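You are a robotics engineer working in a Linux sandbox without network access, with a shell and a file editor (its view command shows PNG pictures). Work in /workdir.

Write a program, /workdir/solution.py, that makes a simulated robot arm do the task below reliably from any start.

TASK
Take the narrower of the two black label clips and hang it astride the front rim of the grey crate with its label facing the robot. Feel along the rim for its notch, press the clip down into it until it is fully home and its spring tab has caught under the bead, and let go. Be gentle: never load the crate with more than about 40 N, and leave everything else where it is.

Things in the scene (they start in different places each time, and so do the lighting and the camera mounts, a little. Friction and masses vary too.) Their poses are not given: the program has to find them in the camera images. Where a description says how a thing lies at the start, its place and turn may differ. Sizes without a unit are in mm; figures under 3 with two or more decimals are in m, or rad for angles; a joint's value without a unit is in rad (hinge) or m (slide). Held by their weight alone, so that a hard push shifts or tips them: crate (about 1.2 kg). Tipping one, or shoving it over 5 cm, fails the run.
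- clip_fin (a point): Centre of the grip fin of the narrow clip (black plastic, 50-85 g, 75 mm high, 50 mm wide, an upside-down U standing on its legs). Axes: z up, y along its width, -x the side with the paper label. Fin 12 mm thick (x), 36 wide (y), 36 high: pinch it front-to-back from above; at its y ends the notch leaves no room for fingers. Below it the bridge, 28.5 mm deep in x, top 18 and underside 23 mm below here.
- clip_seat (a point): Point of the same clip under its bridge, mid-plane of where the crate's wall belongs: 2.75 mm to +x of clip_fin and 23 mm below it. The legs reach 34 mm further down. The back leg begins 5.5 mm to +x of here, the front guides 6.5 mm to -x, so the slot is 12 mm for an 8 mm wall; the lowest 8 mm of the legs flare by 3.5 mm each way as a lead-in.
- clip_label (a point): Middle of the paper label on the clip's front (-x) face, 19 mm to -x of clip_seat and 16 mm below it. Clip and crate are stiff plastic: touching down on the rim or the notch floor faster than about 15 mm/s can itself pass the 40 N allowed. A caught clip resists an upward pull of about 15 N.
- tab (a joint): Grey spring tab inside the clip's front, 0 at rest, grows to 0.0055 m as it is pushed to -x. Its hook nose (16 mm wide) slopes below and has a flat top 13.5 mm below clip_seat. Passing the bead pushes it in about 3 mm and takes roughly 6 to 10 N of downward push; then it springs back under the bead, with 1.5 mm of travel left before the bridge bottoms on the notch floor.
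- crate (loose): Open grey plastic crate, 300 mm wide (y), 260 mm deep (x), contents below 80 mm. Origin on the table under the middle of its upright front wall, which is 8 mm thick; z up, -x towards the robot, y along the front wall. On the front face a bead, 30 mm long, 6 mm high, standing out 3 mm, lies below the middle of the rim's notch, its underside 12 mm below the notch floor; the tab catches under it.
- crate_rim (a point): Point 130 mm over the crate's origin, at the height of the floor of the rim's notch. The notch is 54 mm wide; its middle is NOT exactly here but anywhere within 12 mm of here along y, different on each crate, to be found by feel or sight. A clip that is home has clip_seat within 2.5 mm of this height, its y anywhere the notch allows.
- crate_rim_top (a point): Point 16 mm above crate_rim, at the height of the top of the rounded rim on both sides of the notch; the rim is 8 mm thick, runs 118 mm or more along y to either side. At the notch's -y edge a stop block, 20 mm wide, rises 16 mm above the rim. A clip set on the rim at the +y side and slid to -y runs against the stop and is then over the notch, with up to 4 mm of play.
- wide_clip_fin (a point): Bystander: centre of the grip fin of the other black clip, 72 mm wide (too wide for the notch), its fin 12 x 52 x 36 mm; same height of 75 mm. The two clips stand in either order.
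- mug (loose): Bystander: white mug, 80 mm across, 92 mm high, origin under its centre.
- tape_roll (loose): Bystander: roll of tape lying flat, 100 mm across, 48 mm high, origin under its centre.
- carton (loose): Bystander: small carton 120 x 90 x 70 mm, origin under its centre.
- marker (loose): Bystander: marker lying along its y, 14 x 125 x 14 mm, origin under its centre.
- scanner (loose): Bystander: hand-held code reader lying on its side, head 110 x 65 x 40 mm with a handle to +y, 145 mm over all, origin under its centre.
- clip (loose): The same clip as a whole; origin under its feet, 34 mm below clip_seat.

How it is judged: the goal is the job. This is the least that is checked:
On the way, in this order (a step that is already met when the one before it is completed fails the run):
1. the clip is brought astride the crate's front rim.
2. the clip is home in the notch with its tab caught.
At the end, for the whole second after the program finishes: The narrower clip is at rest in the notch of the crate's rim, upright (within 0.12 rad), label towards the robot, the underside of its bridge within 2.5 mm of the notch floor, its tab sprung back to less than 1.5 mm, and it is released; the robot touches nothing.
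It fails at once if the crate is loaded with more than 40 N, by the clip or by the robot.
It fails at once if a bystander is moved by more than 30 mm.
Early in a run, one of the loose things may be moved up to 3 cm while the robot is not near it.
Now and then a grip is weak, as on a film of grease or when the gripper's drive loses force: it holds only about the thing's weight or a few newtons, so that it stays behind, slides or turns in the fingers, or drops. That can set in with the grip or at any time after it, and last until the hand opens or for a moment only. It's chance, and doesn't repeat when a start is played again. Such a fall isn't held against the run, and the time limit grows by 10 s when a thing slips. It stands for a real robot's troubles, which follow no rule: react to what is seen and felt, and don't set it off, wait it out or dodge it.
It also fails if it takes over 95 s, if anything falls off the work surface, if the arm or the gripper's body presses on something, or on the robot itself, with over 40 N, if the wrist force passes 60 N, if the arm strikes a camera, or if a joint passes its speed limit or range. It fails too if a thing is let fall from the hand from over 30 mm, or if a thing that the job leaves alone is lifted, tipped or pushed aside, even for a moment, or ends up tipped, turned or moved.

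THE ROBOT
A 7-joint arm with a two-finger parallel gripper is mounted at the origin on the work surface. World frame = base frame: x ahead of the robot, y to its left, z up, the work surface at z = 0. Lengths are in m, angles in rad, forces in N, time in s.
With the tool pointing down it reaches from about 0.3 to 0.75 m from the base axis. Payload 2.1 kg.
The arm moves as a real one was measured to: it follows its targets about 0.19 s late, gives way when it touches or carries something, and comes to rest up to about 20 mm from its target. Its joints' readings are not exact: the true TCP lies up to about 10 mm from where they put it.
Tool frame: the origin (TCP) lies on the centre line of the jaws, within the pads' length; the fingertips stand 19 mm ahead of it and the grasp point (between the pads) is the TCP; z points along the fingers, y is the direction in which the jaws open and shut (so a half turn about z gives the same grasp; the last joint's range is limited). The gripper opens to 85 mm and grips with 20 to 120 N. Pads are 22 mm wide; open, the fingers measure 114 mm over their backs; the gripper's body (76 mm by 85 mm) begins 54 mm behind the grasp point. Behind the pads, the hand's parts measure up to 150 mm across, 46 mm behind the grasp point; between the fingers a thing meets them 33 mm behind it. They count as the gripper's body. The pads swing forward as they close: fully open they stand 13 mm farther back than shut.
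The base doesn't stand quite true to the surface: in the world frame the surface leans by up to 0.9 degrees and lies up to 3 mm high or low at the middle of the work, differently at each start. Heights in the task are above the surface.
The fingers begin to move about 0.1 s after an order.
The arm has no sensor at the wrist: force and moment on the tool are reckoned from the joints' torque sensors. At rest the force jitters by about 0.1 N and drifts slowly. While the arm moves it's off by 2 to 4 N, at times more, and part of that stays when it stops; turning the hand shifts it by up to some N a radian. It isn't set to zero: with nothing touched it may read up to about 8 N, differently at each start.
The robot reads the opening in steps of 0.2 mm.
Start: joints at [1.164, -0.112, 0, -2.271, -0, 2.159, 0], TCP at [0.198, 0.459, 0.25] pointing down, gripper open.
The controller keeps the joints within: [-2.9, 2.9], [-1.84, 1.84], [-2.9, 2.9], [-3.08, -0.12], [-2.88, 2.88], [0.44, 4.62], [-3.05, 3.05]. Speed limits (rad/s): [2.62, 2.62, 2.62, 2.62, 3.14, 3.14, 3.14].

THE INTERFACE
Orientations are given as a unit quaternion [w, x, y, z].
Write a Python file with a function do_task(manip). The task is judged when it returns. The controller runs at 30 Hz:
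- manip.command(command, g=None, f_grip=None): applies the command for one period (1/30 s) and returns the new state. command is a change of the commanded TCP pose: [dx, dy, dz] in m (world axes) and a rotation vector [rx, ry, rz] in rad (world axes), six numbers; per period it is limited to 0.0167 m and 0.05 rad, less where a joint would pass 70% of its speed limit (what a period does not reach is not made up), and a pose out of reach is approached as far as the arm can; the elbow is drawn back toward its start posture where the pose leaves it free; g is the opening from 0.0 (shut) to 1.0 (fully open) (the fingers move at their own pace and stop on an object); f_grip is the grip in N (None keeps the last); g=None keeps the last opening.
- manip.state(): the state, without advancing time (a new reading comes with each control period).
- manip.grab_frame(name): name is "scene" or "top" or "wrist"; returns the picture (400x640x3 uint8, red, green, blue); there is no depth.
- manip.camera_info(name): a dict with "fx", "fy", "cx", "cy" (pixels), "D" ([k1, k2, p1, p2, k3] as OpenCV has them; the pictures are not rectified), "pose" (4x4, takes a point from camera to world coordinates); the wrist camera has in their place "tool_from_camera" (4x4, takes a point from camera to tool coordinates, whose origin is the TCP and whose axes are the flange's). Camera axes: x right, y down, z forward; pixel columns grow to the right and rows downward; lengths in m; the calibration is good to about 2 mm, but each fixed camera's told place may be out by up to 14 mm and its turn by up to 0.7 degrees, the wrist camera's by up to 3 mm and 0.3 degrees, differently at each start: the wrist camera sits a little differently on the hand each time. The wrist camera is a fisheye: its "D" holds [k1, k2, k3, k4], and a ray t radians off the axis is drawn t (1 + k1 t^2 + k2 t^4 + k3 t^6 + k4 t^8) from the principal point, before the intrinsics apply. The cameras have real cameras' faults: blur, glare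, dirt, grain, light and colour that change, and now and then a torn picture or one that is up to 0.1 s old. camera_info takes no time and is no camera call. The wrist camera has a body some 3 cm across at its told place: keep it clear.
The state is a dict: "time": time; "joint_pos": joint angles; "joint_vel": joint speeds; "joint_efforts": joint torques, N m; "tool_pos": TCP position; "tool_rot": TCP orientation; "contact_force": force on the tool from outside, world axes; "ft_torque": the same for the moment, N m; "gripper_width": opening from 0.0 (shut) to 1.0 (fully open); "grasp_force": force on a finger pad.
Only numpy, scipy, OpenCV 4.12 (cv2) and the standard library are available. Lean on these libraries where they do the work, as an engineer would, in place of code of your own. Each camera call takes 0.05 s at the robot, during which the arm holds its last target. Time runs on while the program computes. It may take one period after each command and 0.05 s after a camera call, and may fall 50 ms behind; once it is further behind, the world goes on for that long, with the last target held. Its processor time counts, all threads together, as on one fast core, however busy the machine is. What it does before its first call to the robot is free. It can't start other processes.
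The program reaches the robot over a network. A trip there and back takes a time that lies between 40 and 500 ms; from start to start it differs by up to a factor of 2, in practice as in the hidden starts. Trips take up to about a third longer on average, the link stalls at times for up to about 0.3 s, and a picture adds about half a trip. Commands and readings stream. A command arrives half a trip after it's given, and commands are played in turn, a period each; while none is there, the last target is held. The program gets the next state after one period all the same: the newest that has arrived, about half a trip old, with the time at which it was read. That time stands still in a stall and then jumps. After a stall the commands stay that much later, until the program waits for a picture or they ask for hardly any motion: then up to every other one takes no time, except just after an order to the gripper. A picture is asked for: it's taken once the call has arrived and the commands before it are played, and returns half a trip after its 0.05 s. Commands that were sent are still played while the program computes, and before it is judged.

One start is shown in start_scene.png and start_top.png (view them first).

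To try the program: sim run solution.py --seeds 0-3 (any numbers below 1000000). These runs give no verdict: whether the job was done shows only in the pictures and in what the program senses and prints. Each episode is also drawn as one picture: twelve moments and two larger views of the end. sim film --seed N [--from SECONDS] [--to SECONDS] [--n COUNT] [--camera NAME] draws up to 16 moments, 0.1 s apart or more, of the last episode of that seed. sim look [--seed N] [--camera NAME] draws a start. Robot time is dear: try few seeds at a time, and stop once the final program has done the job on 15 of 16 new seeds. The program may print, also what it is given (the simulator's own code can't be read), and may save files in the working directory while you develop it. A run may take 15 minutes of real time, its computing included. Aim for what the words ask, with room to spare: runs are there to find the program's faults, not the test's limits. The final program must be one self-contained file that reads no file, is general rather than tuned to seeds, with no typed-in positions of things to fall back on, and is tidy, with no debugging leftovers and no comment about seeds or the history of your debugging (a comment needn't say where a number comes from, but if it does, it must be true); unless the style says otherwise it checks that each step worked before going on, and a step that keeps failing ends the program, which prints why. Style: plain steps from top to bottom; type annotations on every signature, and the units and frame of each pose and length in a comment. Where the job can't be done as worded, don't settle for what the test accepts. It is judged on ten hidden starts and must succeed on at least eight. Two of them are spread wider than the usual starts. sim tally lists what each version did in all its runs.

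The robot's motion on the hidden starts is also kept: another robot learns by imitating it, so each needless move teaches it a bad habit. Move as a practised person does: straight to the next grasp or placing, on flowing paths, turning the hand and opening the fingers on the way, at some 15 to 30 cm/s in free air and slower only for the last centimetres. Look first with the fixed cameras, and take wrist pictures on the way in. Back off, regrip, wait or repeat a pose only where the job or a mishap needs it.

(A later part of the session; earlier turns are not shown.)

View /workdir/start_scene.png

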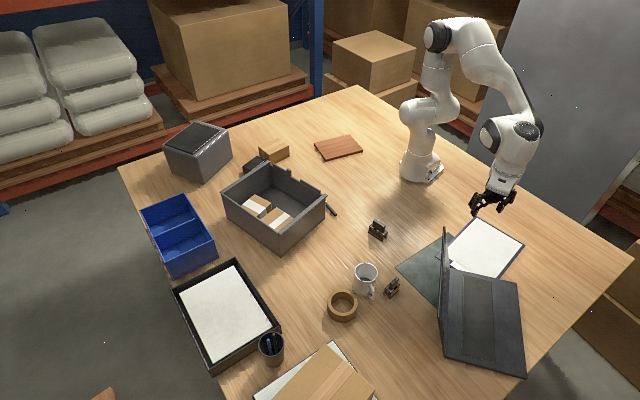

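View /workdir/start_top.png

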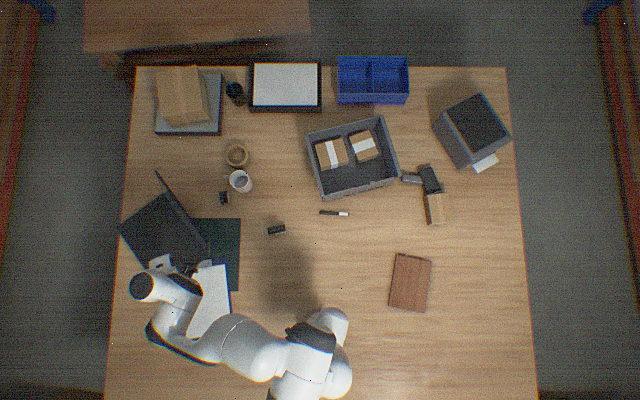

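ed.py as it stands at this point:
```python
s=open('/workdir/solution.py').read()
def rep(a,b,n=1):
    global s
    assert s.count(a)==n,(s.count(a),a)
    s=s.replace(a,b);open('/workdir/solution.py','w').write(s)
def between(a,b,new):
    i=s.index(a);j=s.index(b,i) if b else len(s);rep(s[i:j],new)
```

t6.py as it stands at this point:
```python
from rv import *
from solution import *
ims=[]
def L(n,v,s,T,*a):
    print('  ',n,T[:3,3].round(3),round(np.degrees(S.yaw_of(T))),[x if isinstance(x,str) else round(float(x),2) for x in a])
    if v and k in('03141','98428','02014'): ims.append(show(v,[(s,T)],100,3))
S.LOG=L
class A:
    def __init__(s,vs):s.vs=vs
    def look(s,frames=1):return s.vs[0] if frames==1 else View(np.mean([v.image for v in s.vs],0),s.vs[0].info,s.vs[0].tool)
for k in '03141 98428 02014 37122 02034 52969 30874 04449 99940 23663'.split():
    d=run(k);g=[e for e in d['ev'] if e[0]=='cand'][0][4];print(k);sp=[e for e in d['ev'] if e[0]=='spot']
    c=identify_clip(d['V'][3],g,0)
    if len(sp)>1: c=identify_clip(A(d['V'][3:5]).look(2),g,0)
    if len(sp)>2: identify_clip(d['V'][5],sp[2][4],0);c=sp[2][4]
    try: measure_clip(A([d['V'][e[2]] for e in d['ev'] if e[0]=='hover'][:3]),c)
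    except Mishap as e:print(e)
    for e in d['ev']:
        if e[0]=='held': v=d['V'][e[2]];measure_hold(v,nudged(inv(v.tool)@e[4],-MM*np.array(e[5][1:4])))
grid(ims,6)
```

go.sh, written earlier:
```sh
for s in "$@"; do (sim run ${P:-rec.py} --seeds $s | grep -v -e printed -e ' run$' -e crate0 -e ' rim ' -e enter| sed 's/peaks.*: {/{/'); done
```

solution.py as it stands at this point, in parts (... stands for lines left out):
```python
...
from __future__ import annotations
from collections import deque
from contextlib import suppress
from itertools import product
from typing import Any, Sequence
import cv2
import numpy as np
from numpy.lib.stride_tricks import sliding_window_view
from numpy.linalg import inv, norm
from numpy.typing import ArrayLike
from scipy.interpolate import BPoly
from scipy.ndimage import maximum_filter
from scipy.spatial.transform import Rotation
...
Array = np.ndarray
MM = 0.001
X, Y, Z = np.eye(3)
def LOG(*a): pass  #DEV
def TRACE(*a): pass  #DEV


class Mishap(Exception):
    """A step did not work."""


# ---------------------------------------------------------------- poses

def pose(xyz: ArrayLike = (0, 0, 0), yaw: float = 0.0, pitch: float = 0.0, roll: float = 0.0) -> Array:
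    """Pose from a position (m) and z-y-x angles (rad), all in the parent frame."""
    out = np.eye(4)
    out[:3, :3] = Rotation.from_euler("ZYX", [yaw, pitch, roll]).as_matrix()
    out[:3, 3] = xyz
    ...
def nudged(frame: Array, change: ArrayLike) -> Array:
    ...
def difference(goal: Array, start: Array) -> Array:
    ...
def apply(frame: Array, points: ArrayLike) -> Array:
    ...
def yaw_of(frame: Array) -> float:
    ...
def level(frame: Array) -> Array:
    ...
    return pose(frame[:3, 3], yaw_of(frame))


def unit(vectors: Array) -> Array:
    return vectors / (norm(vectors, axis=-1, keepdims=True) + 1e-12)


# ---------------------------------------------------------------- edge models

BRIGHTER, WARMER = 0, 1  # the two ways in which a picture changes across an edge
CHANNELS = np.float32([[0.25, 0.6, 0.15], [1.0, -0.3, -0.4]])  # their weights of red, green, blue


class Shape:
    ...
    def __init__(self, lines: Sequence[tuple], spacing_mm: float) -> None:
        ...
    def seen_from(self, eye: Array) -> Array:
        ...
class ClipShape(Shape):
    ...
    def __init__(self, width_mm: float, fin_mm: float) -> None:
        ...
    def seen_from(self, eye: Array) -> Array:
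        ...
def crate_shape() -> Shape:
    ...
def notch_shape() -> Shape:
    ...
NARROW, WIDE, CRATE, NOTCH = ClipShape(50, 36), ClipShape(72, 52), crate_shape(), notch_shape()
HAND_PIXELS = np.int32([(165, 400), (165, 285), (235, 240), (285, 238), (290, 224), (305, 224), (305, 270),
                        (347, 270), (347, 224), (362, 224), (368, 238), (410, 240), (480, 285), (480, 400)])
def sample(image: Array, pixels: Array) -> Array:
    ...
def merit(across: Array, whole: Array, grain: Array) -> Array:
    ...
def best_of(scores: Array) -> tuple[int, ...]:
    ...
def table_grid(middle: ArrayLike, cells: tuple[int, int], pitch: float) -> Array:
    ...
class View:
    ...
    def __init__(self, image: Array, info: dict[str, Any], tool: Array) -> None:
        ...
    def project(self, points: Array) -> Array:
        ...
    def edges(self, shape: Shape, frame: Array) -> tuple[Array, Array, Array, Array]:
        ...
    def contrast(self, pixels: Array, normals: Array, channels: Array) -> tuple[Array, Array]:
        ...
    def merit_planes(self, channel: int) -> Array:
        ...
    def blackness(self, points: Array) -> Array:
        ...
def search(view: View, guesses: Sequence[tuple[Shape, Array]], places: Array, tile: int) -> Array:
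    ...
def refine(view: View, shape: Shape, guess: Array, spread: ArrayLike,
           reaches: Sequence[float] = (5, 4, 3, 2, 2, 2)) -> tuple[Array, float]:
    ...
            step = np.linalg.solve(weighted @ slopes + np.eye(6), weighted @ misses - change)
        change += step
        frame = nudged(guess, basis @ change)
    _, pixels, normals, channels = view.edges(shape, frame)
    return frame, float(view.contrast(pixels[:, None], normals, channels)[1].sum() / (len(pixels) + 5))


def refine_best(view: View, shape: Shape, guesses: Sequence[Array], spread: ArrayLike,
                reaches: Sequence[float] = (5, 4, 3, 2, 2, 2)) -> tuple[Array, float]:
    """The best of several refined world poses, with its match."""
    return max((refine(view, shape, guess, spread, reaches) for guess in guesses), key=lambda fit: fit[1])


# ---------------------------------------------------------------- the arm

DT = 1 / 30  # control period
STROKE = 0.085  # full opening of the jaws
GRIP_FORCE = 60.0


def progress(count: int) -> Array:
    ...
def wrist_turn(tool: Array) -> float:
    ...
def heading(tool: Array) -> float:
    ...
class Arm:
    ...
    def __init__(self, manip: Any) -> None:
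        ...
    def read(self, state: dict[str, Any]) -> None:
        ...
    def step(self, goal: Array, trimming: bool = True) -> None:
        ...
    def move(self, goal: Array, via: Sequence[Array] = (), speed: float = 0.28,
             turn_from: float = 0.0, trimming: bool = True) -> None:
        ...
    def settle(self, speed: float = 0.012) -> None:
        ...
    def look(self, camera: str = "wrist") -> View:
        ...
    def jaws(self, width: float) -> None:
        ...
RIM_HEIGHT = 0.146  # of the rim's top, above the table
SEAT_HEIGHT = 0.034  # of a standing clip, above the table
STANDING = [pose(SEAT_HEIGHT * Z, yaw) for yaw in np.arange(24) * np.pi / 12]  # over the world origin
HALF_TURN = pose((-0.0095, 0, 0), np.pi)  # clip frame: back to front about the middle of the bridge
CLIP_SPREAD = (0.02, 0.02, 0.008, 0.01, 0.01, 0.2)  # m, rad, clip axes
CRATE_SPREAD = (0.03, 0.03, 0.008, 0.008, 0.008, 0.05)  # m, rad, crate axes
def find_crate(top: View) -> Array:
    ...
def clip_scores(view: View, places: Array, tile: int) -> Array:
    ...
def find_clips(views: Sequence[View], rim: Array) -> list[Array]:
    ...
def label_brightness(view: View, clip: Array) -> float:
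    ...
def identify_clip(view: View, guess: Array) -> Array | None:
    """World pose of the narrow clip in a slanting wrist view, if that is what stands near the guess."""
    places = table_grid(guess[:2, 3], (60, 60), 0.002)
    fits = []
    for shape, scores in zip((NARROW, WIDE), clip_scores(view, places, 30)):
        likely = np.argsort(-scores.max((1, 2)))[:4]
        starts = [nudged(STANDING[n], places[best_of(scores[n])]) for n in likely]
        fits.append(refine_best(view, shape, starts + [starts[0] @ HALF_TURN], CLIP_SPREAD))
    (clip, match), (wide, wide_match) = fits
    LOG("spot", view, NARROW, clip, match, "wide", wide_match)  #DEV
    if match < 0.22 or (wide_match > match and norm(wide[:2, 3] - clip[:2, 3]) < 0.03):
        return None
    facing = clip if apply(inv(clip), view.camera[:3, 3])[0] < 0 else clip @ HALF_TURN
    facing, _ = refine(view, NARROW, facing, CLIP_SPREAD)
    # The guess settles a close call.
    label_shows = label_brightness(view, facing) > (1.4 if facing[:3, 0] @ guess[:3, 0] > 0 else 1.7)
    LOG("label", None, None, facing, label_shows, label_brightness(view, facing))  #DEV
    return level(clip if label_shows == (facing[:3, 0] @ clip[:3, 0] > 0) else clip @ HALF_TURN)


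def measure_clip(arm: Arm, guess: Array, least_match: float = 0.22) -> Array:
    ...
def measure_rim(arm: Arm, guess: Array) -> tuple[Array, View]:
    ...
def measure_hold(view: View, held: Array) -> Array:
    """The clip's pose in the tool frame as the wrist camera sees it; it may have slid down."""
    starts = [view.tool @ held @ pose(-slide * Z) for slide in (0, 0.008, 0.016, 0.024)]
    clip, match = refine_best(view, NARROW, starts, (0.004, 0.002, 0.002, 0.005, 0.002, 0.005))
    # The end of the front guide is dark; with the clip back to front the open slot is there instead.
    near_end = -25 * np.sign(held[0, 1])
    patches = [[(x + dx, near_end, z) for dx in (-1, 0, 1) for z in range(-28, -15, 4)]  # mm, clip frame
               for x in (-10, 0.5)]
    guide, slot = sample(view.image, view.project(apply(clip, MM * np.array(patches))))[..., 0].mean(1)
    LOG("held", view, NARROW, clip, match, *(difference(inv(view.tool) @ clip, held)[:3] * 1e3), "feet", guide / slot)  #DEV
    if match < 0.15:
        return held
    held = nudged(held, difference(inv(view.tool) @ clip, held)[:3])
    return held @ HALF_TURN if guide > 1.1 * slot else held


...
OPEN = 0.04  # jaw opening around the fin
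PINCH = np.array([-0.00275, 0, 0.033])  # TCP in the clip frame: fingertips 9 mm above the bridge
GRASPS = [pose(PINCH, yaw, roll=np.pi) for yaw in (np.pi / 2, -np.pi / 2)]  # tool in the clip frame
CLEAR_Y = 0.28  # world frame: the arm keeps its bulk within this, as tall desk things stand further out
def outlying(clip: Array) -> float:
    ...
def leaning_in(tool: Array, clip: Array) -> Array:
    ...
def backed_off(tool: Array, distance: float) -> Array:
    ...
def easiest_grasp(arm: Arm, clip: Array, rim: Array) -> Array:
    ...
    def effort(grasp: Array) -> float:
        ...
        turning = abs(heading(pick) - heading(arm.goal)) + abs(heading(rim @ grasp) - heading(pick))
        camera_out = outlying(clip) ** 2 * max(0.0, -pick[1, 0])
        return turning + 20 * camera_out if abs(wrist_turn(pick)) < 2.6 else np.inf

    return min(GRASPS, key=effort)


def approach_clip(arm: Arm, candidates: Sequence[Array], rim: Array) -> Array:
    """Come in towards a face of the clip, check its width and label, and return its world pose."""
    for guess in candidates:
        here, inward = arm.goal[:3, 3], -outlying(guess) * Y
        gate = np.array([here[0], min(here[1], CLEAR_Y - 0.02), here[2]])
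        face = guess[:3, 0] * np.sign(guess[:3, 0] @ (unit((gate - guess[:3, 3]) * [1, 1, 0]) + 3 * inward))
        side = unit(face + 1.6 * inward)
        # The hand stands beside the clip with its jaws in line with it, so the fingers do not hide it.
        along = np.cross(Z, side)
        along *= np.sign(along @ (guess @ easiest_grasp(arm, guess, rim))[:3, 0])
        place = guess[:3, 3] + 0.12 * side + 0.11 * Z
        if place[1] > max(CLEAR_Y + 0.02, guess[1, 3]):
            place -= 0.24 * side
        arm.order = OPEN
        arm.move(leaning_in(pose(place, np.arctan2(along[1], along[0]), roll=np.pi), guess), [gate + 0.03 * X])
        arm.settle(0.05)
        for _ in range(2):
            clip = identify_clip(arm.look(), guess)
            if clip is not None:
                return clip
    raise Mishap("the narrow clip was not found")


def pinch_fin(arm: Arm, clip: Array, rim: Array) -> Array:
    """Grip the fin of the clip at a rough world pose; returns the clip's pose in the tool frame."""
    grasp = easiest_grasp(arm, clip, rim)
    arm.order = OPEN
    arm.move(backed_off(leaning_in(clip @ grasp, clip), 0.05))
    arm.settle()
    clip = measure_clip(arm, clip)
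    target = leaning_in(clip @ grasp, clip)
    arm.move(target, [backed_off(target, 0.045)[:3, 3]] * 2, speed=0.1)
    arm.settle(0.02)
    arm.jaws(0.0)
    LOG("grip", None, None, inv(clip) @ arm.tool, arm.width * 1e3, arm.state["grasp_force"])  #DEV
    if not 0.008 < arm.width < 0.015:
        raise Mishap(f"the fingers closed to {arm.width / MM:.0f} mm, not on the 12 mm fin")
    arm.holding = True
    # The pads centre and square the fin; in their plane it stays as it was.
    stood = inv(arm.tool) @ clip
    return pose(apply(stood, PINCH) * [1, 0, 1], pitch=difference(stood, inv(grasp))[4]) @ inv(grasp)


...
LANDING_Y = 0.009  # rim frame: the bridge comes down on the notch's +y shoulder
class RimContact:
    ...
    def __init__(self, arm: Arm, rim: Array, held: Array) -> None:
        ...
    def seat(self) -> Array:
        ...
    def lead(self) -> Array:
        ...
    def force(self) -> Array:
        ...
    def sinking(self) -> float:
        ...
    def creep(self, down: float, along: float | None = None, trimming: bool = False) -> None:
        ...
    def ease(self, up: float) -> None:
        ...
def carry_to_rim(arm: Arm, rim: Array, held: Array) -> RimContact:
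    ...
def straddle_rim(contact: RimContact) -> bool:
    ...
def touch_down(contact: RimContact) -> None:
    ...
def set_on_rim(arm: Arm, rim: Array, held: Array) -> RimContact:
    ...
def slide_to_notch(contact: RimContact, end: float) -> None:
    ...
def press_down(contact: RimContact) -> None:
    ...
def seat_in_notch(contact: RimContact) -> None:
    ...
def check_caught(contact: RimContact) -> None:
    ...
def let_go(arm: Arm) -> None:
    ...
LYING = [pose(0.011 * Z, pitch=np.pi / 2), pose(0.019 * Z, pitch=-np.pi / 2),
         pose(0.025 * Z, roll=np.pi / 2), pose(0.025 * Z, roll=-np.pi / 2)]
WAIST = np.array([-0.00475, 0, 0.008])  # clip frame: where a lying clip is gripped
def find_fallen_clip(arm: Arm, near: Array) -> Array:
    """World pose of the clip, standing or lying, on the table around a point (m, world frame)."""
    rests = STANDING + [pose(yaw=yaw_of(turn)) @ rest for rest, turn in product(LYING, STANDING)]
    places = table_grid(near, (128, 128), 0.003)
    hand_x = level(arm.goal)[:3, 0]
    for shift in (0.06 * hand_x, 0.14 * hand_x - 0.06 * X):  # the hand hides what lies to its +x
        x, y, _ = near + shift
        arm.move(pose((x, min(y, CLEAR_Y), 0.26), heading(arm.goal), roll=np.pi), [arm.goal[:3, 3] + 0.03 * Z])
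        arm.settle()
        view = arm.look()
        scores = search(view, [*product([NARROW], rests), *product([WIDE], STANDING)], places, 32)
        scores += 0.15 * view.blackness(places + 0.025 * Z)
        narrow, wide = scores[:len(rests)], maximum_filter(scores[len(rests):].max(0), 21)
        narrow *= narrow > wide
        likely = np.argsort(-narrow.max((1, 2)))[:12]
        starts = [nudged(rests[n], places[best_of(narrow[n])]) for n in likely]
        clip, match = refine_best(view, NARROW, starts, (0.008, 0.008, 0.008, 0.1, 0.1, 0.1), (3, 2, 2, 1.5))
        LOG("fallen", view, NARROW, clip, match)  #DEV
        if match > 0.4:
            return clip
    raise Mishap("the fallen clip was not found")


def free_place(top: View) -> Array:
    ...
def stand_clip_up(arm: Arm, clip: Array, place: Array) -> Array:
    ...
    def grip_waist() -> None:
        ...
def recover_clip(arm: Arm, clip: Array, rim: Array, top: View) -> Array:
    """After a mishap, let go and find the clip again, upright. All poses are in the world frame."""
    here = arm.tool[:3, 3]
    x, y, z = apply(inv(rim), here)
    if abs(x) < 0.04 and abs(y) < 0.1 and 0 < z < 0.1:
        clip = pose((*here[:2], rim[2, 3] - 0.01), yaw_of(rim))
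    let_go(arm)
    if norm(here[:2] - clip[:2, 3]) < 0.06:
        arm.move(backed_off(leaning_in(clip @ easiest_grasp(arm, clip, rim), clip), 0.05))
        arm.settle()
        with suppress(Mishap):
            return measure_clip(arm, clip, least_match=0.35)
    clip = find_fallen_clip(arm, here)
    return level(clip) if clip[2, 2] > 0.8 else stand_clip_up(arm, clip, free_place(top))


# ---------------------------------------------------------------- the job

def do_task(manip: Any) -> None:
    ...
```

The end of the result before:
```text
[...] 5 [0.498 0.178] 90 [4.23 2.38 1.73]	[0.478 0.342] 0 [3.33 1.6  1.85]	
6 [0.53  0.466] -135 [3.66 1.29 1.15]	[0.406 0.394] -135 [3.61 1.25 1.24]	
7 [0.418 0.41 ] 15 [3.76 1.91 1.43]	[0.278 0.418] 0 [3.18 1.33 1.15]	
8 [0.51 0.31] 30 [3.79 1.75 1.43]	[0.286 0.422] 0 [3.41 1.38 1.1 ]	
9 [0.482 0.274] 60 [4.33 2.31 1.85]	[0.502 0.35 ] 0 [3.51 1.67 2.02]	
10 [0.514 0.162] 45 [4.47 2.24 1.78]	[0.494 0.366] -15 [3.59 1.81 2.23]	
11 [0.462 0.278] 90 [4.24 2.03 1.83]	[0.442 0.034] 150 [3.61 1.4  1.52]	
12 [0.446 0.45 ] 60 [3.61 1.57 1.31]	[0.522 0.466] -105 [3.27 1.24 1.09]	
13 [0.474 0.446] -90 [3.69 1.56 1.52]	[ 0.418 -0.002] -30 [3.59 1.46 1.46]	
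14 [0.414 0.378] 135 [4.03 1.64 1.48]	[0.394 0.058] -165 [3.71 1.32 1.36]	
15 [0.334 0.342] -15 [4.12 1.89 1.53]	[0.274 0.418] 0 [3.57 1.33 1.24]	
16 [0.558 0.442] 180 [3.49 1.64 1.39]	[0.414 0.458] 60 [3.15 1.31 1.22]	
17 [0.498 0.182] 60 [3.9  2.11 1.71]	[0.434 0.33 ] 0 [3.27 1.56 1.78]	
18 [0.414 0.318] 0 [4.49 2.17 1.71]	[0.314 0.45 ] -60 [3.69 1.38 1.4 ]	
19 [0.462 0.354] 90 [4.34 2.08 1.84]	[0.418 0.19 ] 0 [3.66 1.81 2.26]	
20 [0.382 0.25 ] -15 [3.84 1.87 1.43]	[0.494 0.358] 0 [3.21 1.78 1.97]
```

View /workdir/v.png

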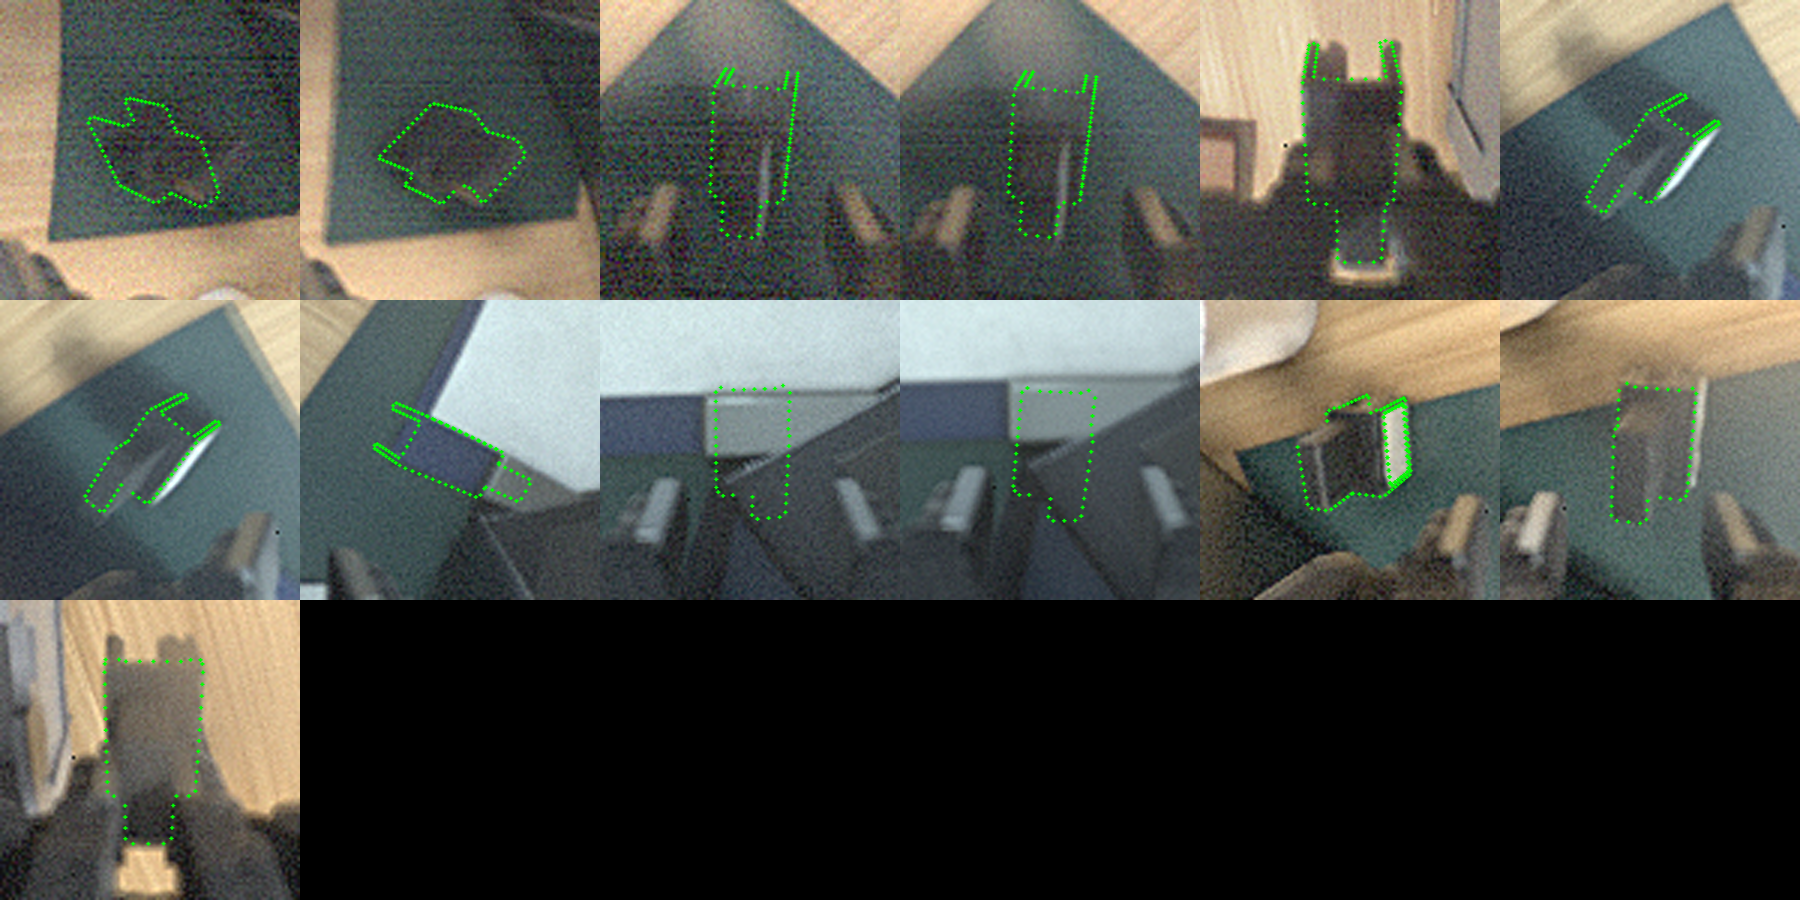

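```bash
cd /workdir; python3 - <<'E'
from ed import *
between('def refine_best','# ------------------------------------','''def refine_best(view: View, shape: Shape, guesses: Sequence[Array], spread: ArrayLike,
                reaches: Sequence[float] = (5, 4, 3, 2, 2, 2), handicaps: ArrayLike = 0.0) -> tuple[Array, float]:
    """The best of several refined world poses, with its match. Handicaps count against unlikely guesses."""
    fits = [refine(view, shape, guess, spread, reaches) for guess in guesses]
    return fits[np.argmax(np.subtract([match for _, match in fits], handicaps))]


''')
between('    fits = []\n','    (clip, match), (wide','''    # The clip may have been shifted since the guess, but not far, and hardly turned.
    turns = np.array([yaw_of(standing) - yaw_of(guess) for standing in STANDING])
    doubt = 30 * norm((places - guess[:3, 3])[..., :2], axis=2) ** 2 + 0.04 * np.sin(turns)[:, None, None] ** 2
    fits = []
    for shape, scores in zip((NARROW, WIDE), clip_scores(view, places, 30) - doubt):
        likely = [(n, *best_of(scores[n])) for n in np.argsort(-scores.max((1, 2)))[:6]]
        starts = [nudged(STANDING[n], places[i, j]) for n, i, j in likely]
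        fits.append(refine_best(view, shape, starts, on_table, handicaps=[doubt[k] for k in likely]))
''')
between('    starts = [view.tool @ held','    # The end of the front','''    shifts = list(product([0], (0, -0.008, 0.008), (0, -0.008, -0.016)))  # clip frame
    clip, match = refine_best(view, NARROW, [view.tool @ held @ pose(shift) for shift in shifts],
                              (0.004, 0.0015, 0.0015, 0.005, 0.002, 0.005),
                              handicaps=np.not_equal(shifts, 0) @ [0, 0.07, 0.03])
''')
between('def approach_clip','    """Come in','''def hover_over(arm: Arm, clip: Array, rim: Array) -> Array:
    """Bring the open fingers just above the fin of a clip at a rough world pose; returns a close one."""
    arm.order = OPEN
    arm.move(backed_off(leaning_in(clip @ easiest_grasp(arm, clip, rim), clip), 0.05))
    arm.settle()
    return measure_clip(arm, clip)


def approach_clip(arm: Arm, candidates: Sequence[Array], rim: Array) -> Array:
''')
rep('''                return clip
    raise Mishap("the narrow''','''                with suppress(Mishap):
                    return hover_over(arm, clip, rim)
                break
    raise Mishap("the narrow''')
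rep('check its width and label, and return its world pose."""','check its width and label, and end above it; returns its world pose."""')
between('def hover_over(arm: Arm, clip: Array, grasp','    arm.move(target, [backed_off(target, 0.045)','''def pinch_fin(arm: Arm, clip: Array) -> Array:
    """From just above the clip (world pose), grip its fin; returns the clip's pose in the tool frame."""
    grasp = max(GRASPS, key=lambda grasp: (clip @ grasp)[:3, 0] @ arm.tool[:3, 0])
    target = leaning_in(clip @ grasp, clip)
''')
between('''        hover_over(arm, clip, easiest''','# -----','''        with suppress(Mishap):
            return hover_over(arm, clip, rim)
    clip = find_fallen_clip(arm, here)
    if clip[2, 2] < 0.8:
        clip = stand_clip_up(arm, clip, free_place(top))
    return hover_over(arm, level(clip), rim)


''')
rep('pinch_fin(arm, clip, contact.rim)','pinch_fin(arm, clip)')
E
OPENBLAS_NUM_THREADS=1 python3 t6.py | grep -v label; bash go.sh 6-7 103 109 114-115
```

```text
03141
   spot [0.401 0.383 0.034] -58 [0.29, 'wide', 0.25]
   spot [0.393 0.395 0.034] -133 [0.36, 'wide', 0.27]
   hover [0.396 0.387 0.046] -139 [0.27]
   hover [0.395 0.387 0.042] -140 [0.32]
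   held [ 0.394 -0.209  0.211] -4 [0.45, 8.42, 0.34, 0.19, 'feet', 0.57]
98428
   spot [0.399 0.42  0.034] 28 [0.48, 'wide', 0.39]
   spot [0.401 0.415 0.034] 27 [0.45, 'wide', 0.38]
   spot [0.281 0.468 0.034] -80 [0.33, 'wide', 0.42]
   hover [0.276 0.467 0.033] -79 [0.2]
   hover [0.283 0.466 0.033] -84 [0.21]
the clip does not show under the hand
02014
   spot [0.44  0.444 0.034] 74 [0.57, 'wide', 0.38]
   hover [0.442 0.444 0.037] 71 [0.58]
   held [ 0.503 -0.142  0.211] -15 [0.39, -0.47, 0.29, -1.08, 'feet', 0.65]
37122
   spot [0.438 0.209 0.035] -57 [0.46, 'wide', 0.32]
   hover [0.432 0.21  0.038] -56 [0.8]
   held [ 0.555 -0.108  0.208] -17 [0.44, -0.79, 0.25, -1.14, 'feet', 0.62]
02034
   spot [0.559 0.268 0.034] 67 [0.45, 'wide', 0.33]
   hover [0.561 0.263 0.041] 66 [0.54]
   held [ 0.536 -0.151  0.21 ] -2 [0.38, -0.66, 0.93, -0.62, 'feet', 0.78]
52969
   spot [0.524 0.357 0.034] -82 [0.34, 'wide', 0.23]
   hover [0.526 0.351 0.036] -86 [0.72]
   held [ 0.55  -0.07   0.203] 15 [0.46, -0.78, 2.68, 6.52, 'feet', 0.79]
30874
   spot [0.522 0.23  0.034] 77 [0.51, 'wide', 0.34]
   hover [0.522 0.226 0.035] 77 [0.79]
   held [ 0.56  -0.191  0.211] 2 [0.43, -0.97, 0.77, -0.49, 'feet', 0.64]
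04449
   spot [0.511 0.162 0.034] 89 [0.69, 'wide', 0.51]
   hover [0.506 0.161 0.035] 87 [0.74]
   held [ 0.454 -0.117  0.212] -7 [0.39, -0.56, 0.32, -0.83, 'feet', 0.6]
99940
   spot [0.508 0.316 0.034] -139 [0.67, 'wide', 0.45]
   hover [0.507 0.311 0.038] -143 [0.76]
   held [ 0.468 -0.076  0.212] 10 [0.35, 0.61, 1.8, -0.51, 'feet', 0.45]
23663
   spot [0.486 0.261 0.034] -92 [0.77, 'wide', 0.46]
   hover [0.488 0.259 0.037] -90 [0.76]
   held [ 0.522 -0.066  0.208] -15 [0.4, -1.54, 1.01, -0.15, 'feet', 0.76]
seed 6: ran (31.24 s, 2.45 s of it while the program computed)
  {'wrist_N': 2.24, 'joint_speed': 0.69}
    key 03141
     1.38 cand   530.0 466.0 34.0 | -135.0 0.0 0.0 | 3.65 1.29 1.15
     1.38 cand   406.0 394.0 34.0 | -135.0 0.0 0.0 | 3.60 1.24 1.24
     3.84 spot   494.2 499.2 34.0 | 13.8 -0.0 -0.0 | 0.15 wide 0.12
     4.39 spot   517.6 503.3 34.0 | 18.3 0.0 -0.0 | 0.10 wide 0.11
     5.95 spot   366.6 390.5 34.0 | -136.1 0.1 0.0 | 0.25 wide 0.41
     6.50 spot   429.3 354.2 34.0 | -88.4 0.0 0.0 | 0.39 wide 0.41
     6.50 label  429.2 363.2 31.0 | 91.8 -0.0 -0.1 | 0.00 0.97
     9.66 hover  414.8 347.7 34.5 | -88.1 -0.0 0.0 | 0.28
    10.15 hover  422.6 347.3 35.5 | -88.4 -0.0 0.0 | 0.32
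    11.75 grip   -2.6 -2.0 30.8 | 89.9 -0.0 -173.5 | 1.03 0.00
    Attempt 1: the fingers closed to 1 mm, not on the 12 mm fin.
    14.12 hover  411.9 346.8 35.8 | -88.3 -0.0 -0.0 | 0.26
    14.62 hover  419.9 347.7 38.9 | -88.5 0.0 0.0 | 0.30
    16.18 grip   1.6 -5.2 34.0 | 90.1 0.4 -174.1 | 1.89 0.00
    Attempt 2: the fingers closed to 2 mm, not on the 12 mm fin.
    18.57 hover  410.4 347.0 38.4 | -88.6 0.0 -0.0 | 0.31
    19.06 hover  410.2 347.2 38.8 | -88.5 -0.0 0.0 | 0.29
    20.96 grip   0.8 -1.7 33.1 | 90.1 0.2 -174.1 | 0.34 0.00
    Attempt 3: the fingers closed to 0 mm, not on the 12 mm fin.
    23.49 hover  408.4 347.6 36.6 | -88.9 0.0 0.0 | 0.28
    23.94 hover  408.2 347.8 37.4 | -88.5 -0.0 0.0 | 0.30
    25.51 grip   4.2 -2.3 32.4 | 89.8 0.4 -174.4 | 1.03 0.00
    Attempt 4: the fingers closed to 1 mm, not on the 12 mm fin.
    27.82 hover  407.2 347.3 37.7 | -88.4 0.0 -0.0 | 0.27
    28.28 hover  409.2 347.7 35.1 | -88.3 -0.0 0.0 | 0.33
    29.88 grip   1.9 -3.4 34.2 | 89.8 0.4 -174.3 | 1.03 0.00
    Attempt 5: the fingers closed to 1 mm, not on the 12 mm fin.
    Giving up for the reason above.
seed 7: ran (8.76 s, 1.21 s of it while the program computed)
  {'wrist_N': 5.15, 'joint_speed': 0.7}
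    key 98428
     1.37 cand   418.0 410.0 34.0 | 15.0 0.0 0.0 | 3.76 1.91 1.43
     1.37 cand   278.0 418.0 34.0 | 0.0 0.0 0.0 | 3.18 1.33 1.15
     3.54 spot   400.0 420.1 34.3 | 27.2 0.0 0.0 | 0.47 wide 0.39
     3.54 label  400.2 415.6 41.4 | 27.6 -0.2 -0.0 | 1.00 2.82
     5.57 hover  404.4 411.9 41.4 | 29.9 -0.5 -0.1 | 0.58
     7.20 grip   -4.4 0.6 38.7 | 89.3 -10.2 174.8 | 10.85 58.95
    Attempt 1: the hand ran into something.
    Giving up for the reason above.
seed 6 drawn, picture: /workdir/pics/film_40_6.png
seed 7 drawn, picture: /workdir/pics/film_40_7.png
seed 103: ran (23.76 s, 1.38 s of it while the program computed)
  {'wrist_N': 20.96, 'joint_speed': 0.45}
    key 75577
     1.33 cand   474.0 446.0 34.0 | -90.0 0.0 0.0 | 3.68 1.56 1.52
     1.33 cand   418.0 -2.0 34.0 | -30.0 0.0 0.0 | 3.58 1.45 1.46
     3.72 spot   459.6 435.4 34.1 | -97.0 -0.1 0.1 | 0.67 wide 0.42
     3.72 label  461.0 443.7 31.4 | 83.3 0.1 -0.2 | 0.00 1.05
     5.38 hover  463.2 436.4 30.8 | -97.0 0.1 0.0 | 0.72
     7.01 grip   -3.4 2.0 34.2 | 90.1 1.3 -168.7 | 11.02 59.90
    10.70 crate  491.4 -196.8 -0.3 | 13.3 -1.0 -0.3 | 0.49
    10.70 notch  485.3 -186.5 145.5 | 13.3 -1.0 -0.3 | 0.45 10.58
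    10.70 held   398.8 -165.9 212.2 | 11.3 0.9 0.1 | 0.44 -0.95 -0.50 -1.19 feet 0.97
    15.87 land   -1.0 8.2 -4.9 | 0.0 0.0 0.0 | -0.97 -0.27 4.67 0.89 0.84 -7.94
    16.50 slide  -1.4 3.4 -7.8 | 0.0 0.0 0.0 | 0.61 0.22 2.02 1.45 -5.70 -5.98
    18.93 press  -1.0 2.8 -18.2 | 0.0 0.0 0.0 | -3.23 3.08 12.59 -0.67 0.85 -27.53
    20.33 tug    -1.0 1.9 -17.4 | 0.0 0.0 0.0 | -0.11 -0.14 -2.62 -2.34 2.80 21.21
    The clip is home and its tab has caught.
seed 103 drawn, picture: /workdir/pics/film_41_103.png
seed 109: ran (31.68 s, 1.35 s of it while the program computed)
  {'wrist_N': 21.61, 'joint_speed': 0.32}
    key 55825
     1.40 cand   414.0 378.0 34.0 | 135.0 0.0 0.0 | 4.04 1.65 1.48
     1.40 cand   394.0 58.0 34.0 | -165.0 0.0 0.0 | 3.71 1.32 1.36
     3.80 spot   414.3 371.3 34.0 | -48.0 -0.1 0.0 | 0.51 wide 0.43
     3.80 label  408.5 370.5 42.3 | 135.2 -0.1 0.0 | 0.00 0.75
     5.52 hover  410.6 363.4 49.3 | -39.3 -0.1 0.0 | 0.46
     7.17 grip   -1.8 1.2 33.9 | 89.1 -7.8 -173.5 | 10.33 57.80
     9.81 crate  590.9 46.5 4.8 | -4.6 -1.1 -0.3 | 0.55
     9.81 notch  588.9 57.1 150.8 | -4.6 -1.1 -0.3 | 0.39 9.69
     9.86 held   494.7 74.6 203.4 | -5.7 -0.4 0.6 | 0.38 6.56 2.62 1.59 feet 0.38
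    14.36 land   0.2 10.9 12.2 | 0.0 0.0 0.0 | -5.37 0.12 8.85 -3.21 -1.63 -5.31
    17.17 land   -0.2 26.6 13.0 | 0.0 0.0 0.0 | -2.58 -2.67 2.61 0.47 3.69 -11.68
    18.53 slide  -0.3 25.1 12.4 | 0.0 0.0 0.0 | -3.16 4.55 7.41 -9.13 -14.43 -8.10
    20.60 press  -0.6 21.6 12.1 | 0.0 0.0 0.0 | -5.26 -1.97 15.03 -3.95 5.44 -30.74
    24.57 slide  -2.7 -5.5 9.4 | 0.0 0.0 0.0 | 0.54 3.15 2.96 -9.08 -11.71 -4.64
    27.26 press  -1.3 -5.5 -1.9 | 0.0 0.0 0.0 | -3.43 0.56 12.44 -3.44 1.52 -27.57
    28.59 tug    -1.1 -5.6 -0.5 | 0.0 0.0 0.0 | -0.87 1.56 -2.70 -2.39 0.12 19.57
    The clip is home and its tab has caught.
seed 109 drawn, picture: /workdir/pics/film_42_109.png
seed 114: ran (20.48 s, 1.68 s of it while the program computed)
  {'wrist_N': 2.41, 'joint_speed': 0.49}
    key 82404
     1.47 cand   334.0 342.0 34.0 | -15.0 0.0 0.0 | 4.12 1.89 1.53
     1.47 cand   274.0 418.0 34.0 | 0.0 0.0 0.0 | 3.57 1.33 1.24
     3.37 spot   327.6 348.1 33.9 | -4.1 -0.1 -0.0 | 0.50 wide 0.43
     3.37 label  328.1 349.7 31.8 | -4.5 -0.5 -0.1 | 0.00 1.12
     5.04 hover  322.8 348.3 29.4 | 174.7 -0.1 -0.0 | 0.50
     6.88 grip   -3.4 -1.7 35.4 | -91.1 -6.4 -179.3 | 10.85 60.23
    10.82 crate  517.0 -152.3 2.8 | 8.3 -0.4 -0.9 | 0.63
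    10.82 notch  515.2 -145.1 148.7 | 8.3 -0.4 -0.9 | 0.65 5.15
    10.88 held   420.3 -186.4 209.3 | 8.8 -0.8 0.4 | 0.37 -0.35 -2.55 -1.37 feet 1.53
    15.03 crate  522.6 -147.9 -0.4 | 8.5 -1.1 -0.3 | 0.55
    15.03 notch  517.9 -136.7 145.6 | 8.5 -1.1 -0.3 | 0.39 10.94
    15.10 held   448.4 -121.0 213.5 | 6.9 0.1 -0.0 | 0.43 0.09 0.07 -0.57 feet 1.17
    19.07 crate  519.2 -152.2 1.8 | 8.2 -0.8 -0.8 | 0.57
    19.07 notch  516.5 -145.2 147.6 | 8.2 -0.8 -0.8 | 0.57 5.25
    19.14 held   459.1 -177.2 209.7 | 10.3 -0.1 -0.2 | 0.39 -0.44 0.05 -0.27 feet 1.53
    Attempt 1: the pictures disagree about the label's side.
    Giving up for the reason above.
seed 115: ran (44.03 s, 1.83 s of it while the program computed)
  {'wrist_N': 19.72, 'joint_speed': 0.66}
    key 29936
     1.48 cand   558.0 442.0 34.0 | 180.0 0.0 0.0 | 3.50 1.64 1.39
     1.48 cand   414.0 458.0 34.0 | 60.0 0.0 0.0 | 3.16 1.31 1.22
     3.98 spot   548.8 444.0 33.8 | 179.1 0.0 0.0 | 0.58 wide 0.52
     3.98 label  548.9 448.1 29.7 | 178.9 0.2 0.0 | 0.00 1.09
     6.03 hover  561.8 442.8 29.9 | -2.3 0.1 -0.1 | 0.51
     7.72 grip   -3.0 -0.7 34.8 | 89.9 -11.0 -178.9 | 11.02 60.46
    10.79 crate  554.6 16.1 0.7 | -9.5 -1.2 -0.4 | 0.77
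    10.79 notch  550.0 10.6 146.6 | -9.5 -1.2 -0.4 | 0.46 -7.27
    10.87 held   492.6 83.2 209.0 | -11.7 0.2 0.2 | 0.32 -8.57 4.35 -1.73 feet 0.98
    16.12 crate  553.6 15.9 -1.7 | -10.0 -1.1 -0.4 | 0.75
    16.12 notch  550.2 11.2 144.4 | -10.0 -1.1 -0.4 | 0.38 -6.17
    16.19 held   498.6 63.0 209.8 | -8.4 0.0 1.2 | 0.42 7.71 1.14 1.30 feet 2.31
    20.15 crate  550.0 18.1 -0.5 | -9.6 -0.9 -0.4 | 0.68
    20.15 notch  549.9 32.3 145.3 | -9.6 -0.9 -0.4 | 0.22 13.02
    20.23 held   484.3 -13.8 209.8 | -10.0 0.2 0.2 | 0.46 1.11 -0.22 -1.95 feet 0.56
    25.19 land   -0.0 8.4 -0.5 | 0.0 0.0 0.0 | -1.49 -0.18 2.93 0.07 0.50 -7.90
    27.02 slide  0.0 -3.3 -0.8 | 0.0 0.0 0.0 | -3.54 3.22 5.17 -5.05 -10.25 -7.98
    29.02 press  -0.2 -5.7 -1.2 | 0.0 0.0 0.0 | -4.46 -0.94 15.42 -2.85 2.34 -30.13
    30.50 slide  0.0 -9.3 -0.8 | 0.0 0.0 0.0 | -2.24 3.60 4.35 -4.25 -10.10 -6.35
    32.49 press  -0.3 -11.2 -1.4 | 0.0 0.0 0.0 | -4.02 -0.65 14.18 -1.95 2.02 -29.92
    34.09 slide  -0.4 -15.3 -1.0 | 0.0 0.0 0.0 | -1.28 4.14 4.91 -4.18 -11.33 -6.36
    36.12 press  -0.4 -17.0 -2.5 | 0.0 0.0 0.0 | -5.02 -0.81 15.33 -4.28 2.44 -29.44
    37.86 slide  -0.9 -21.2 -15.8 | 0.0 0.0 0.0 | -2.28 3.24 2.44 -5.51 -12.55 -0.42
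    39.89 press  -1.0 -21.2 -16.3 | 0.0 0.0 0.0 | -4.32 1.27 15.04 -3.23 1.08 -30.02
    40.99 tug    -0.8 -21.3 -14.2 | 0.0 0.0 0.0 | -1.99 1.70 -3.55 -1.09 0.05 15.45
    The clip is home and its tab has caught.
seed 114 drawn, picture: /workdir/pics/film_44_114.png
seed 115 drawn, picture: /workdir/pics/film_44_115.png
```

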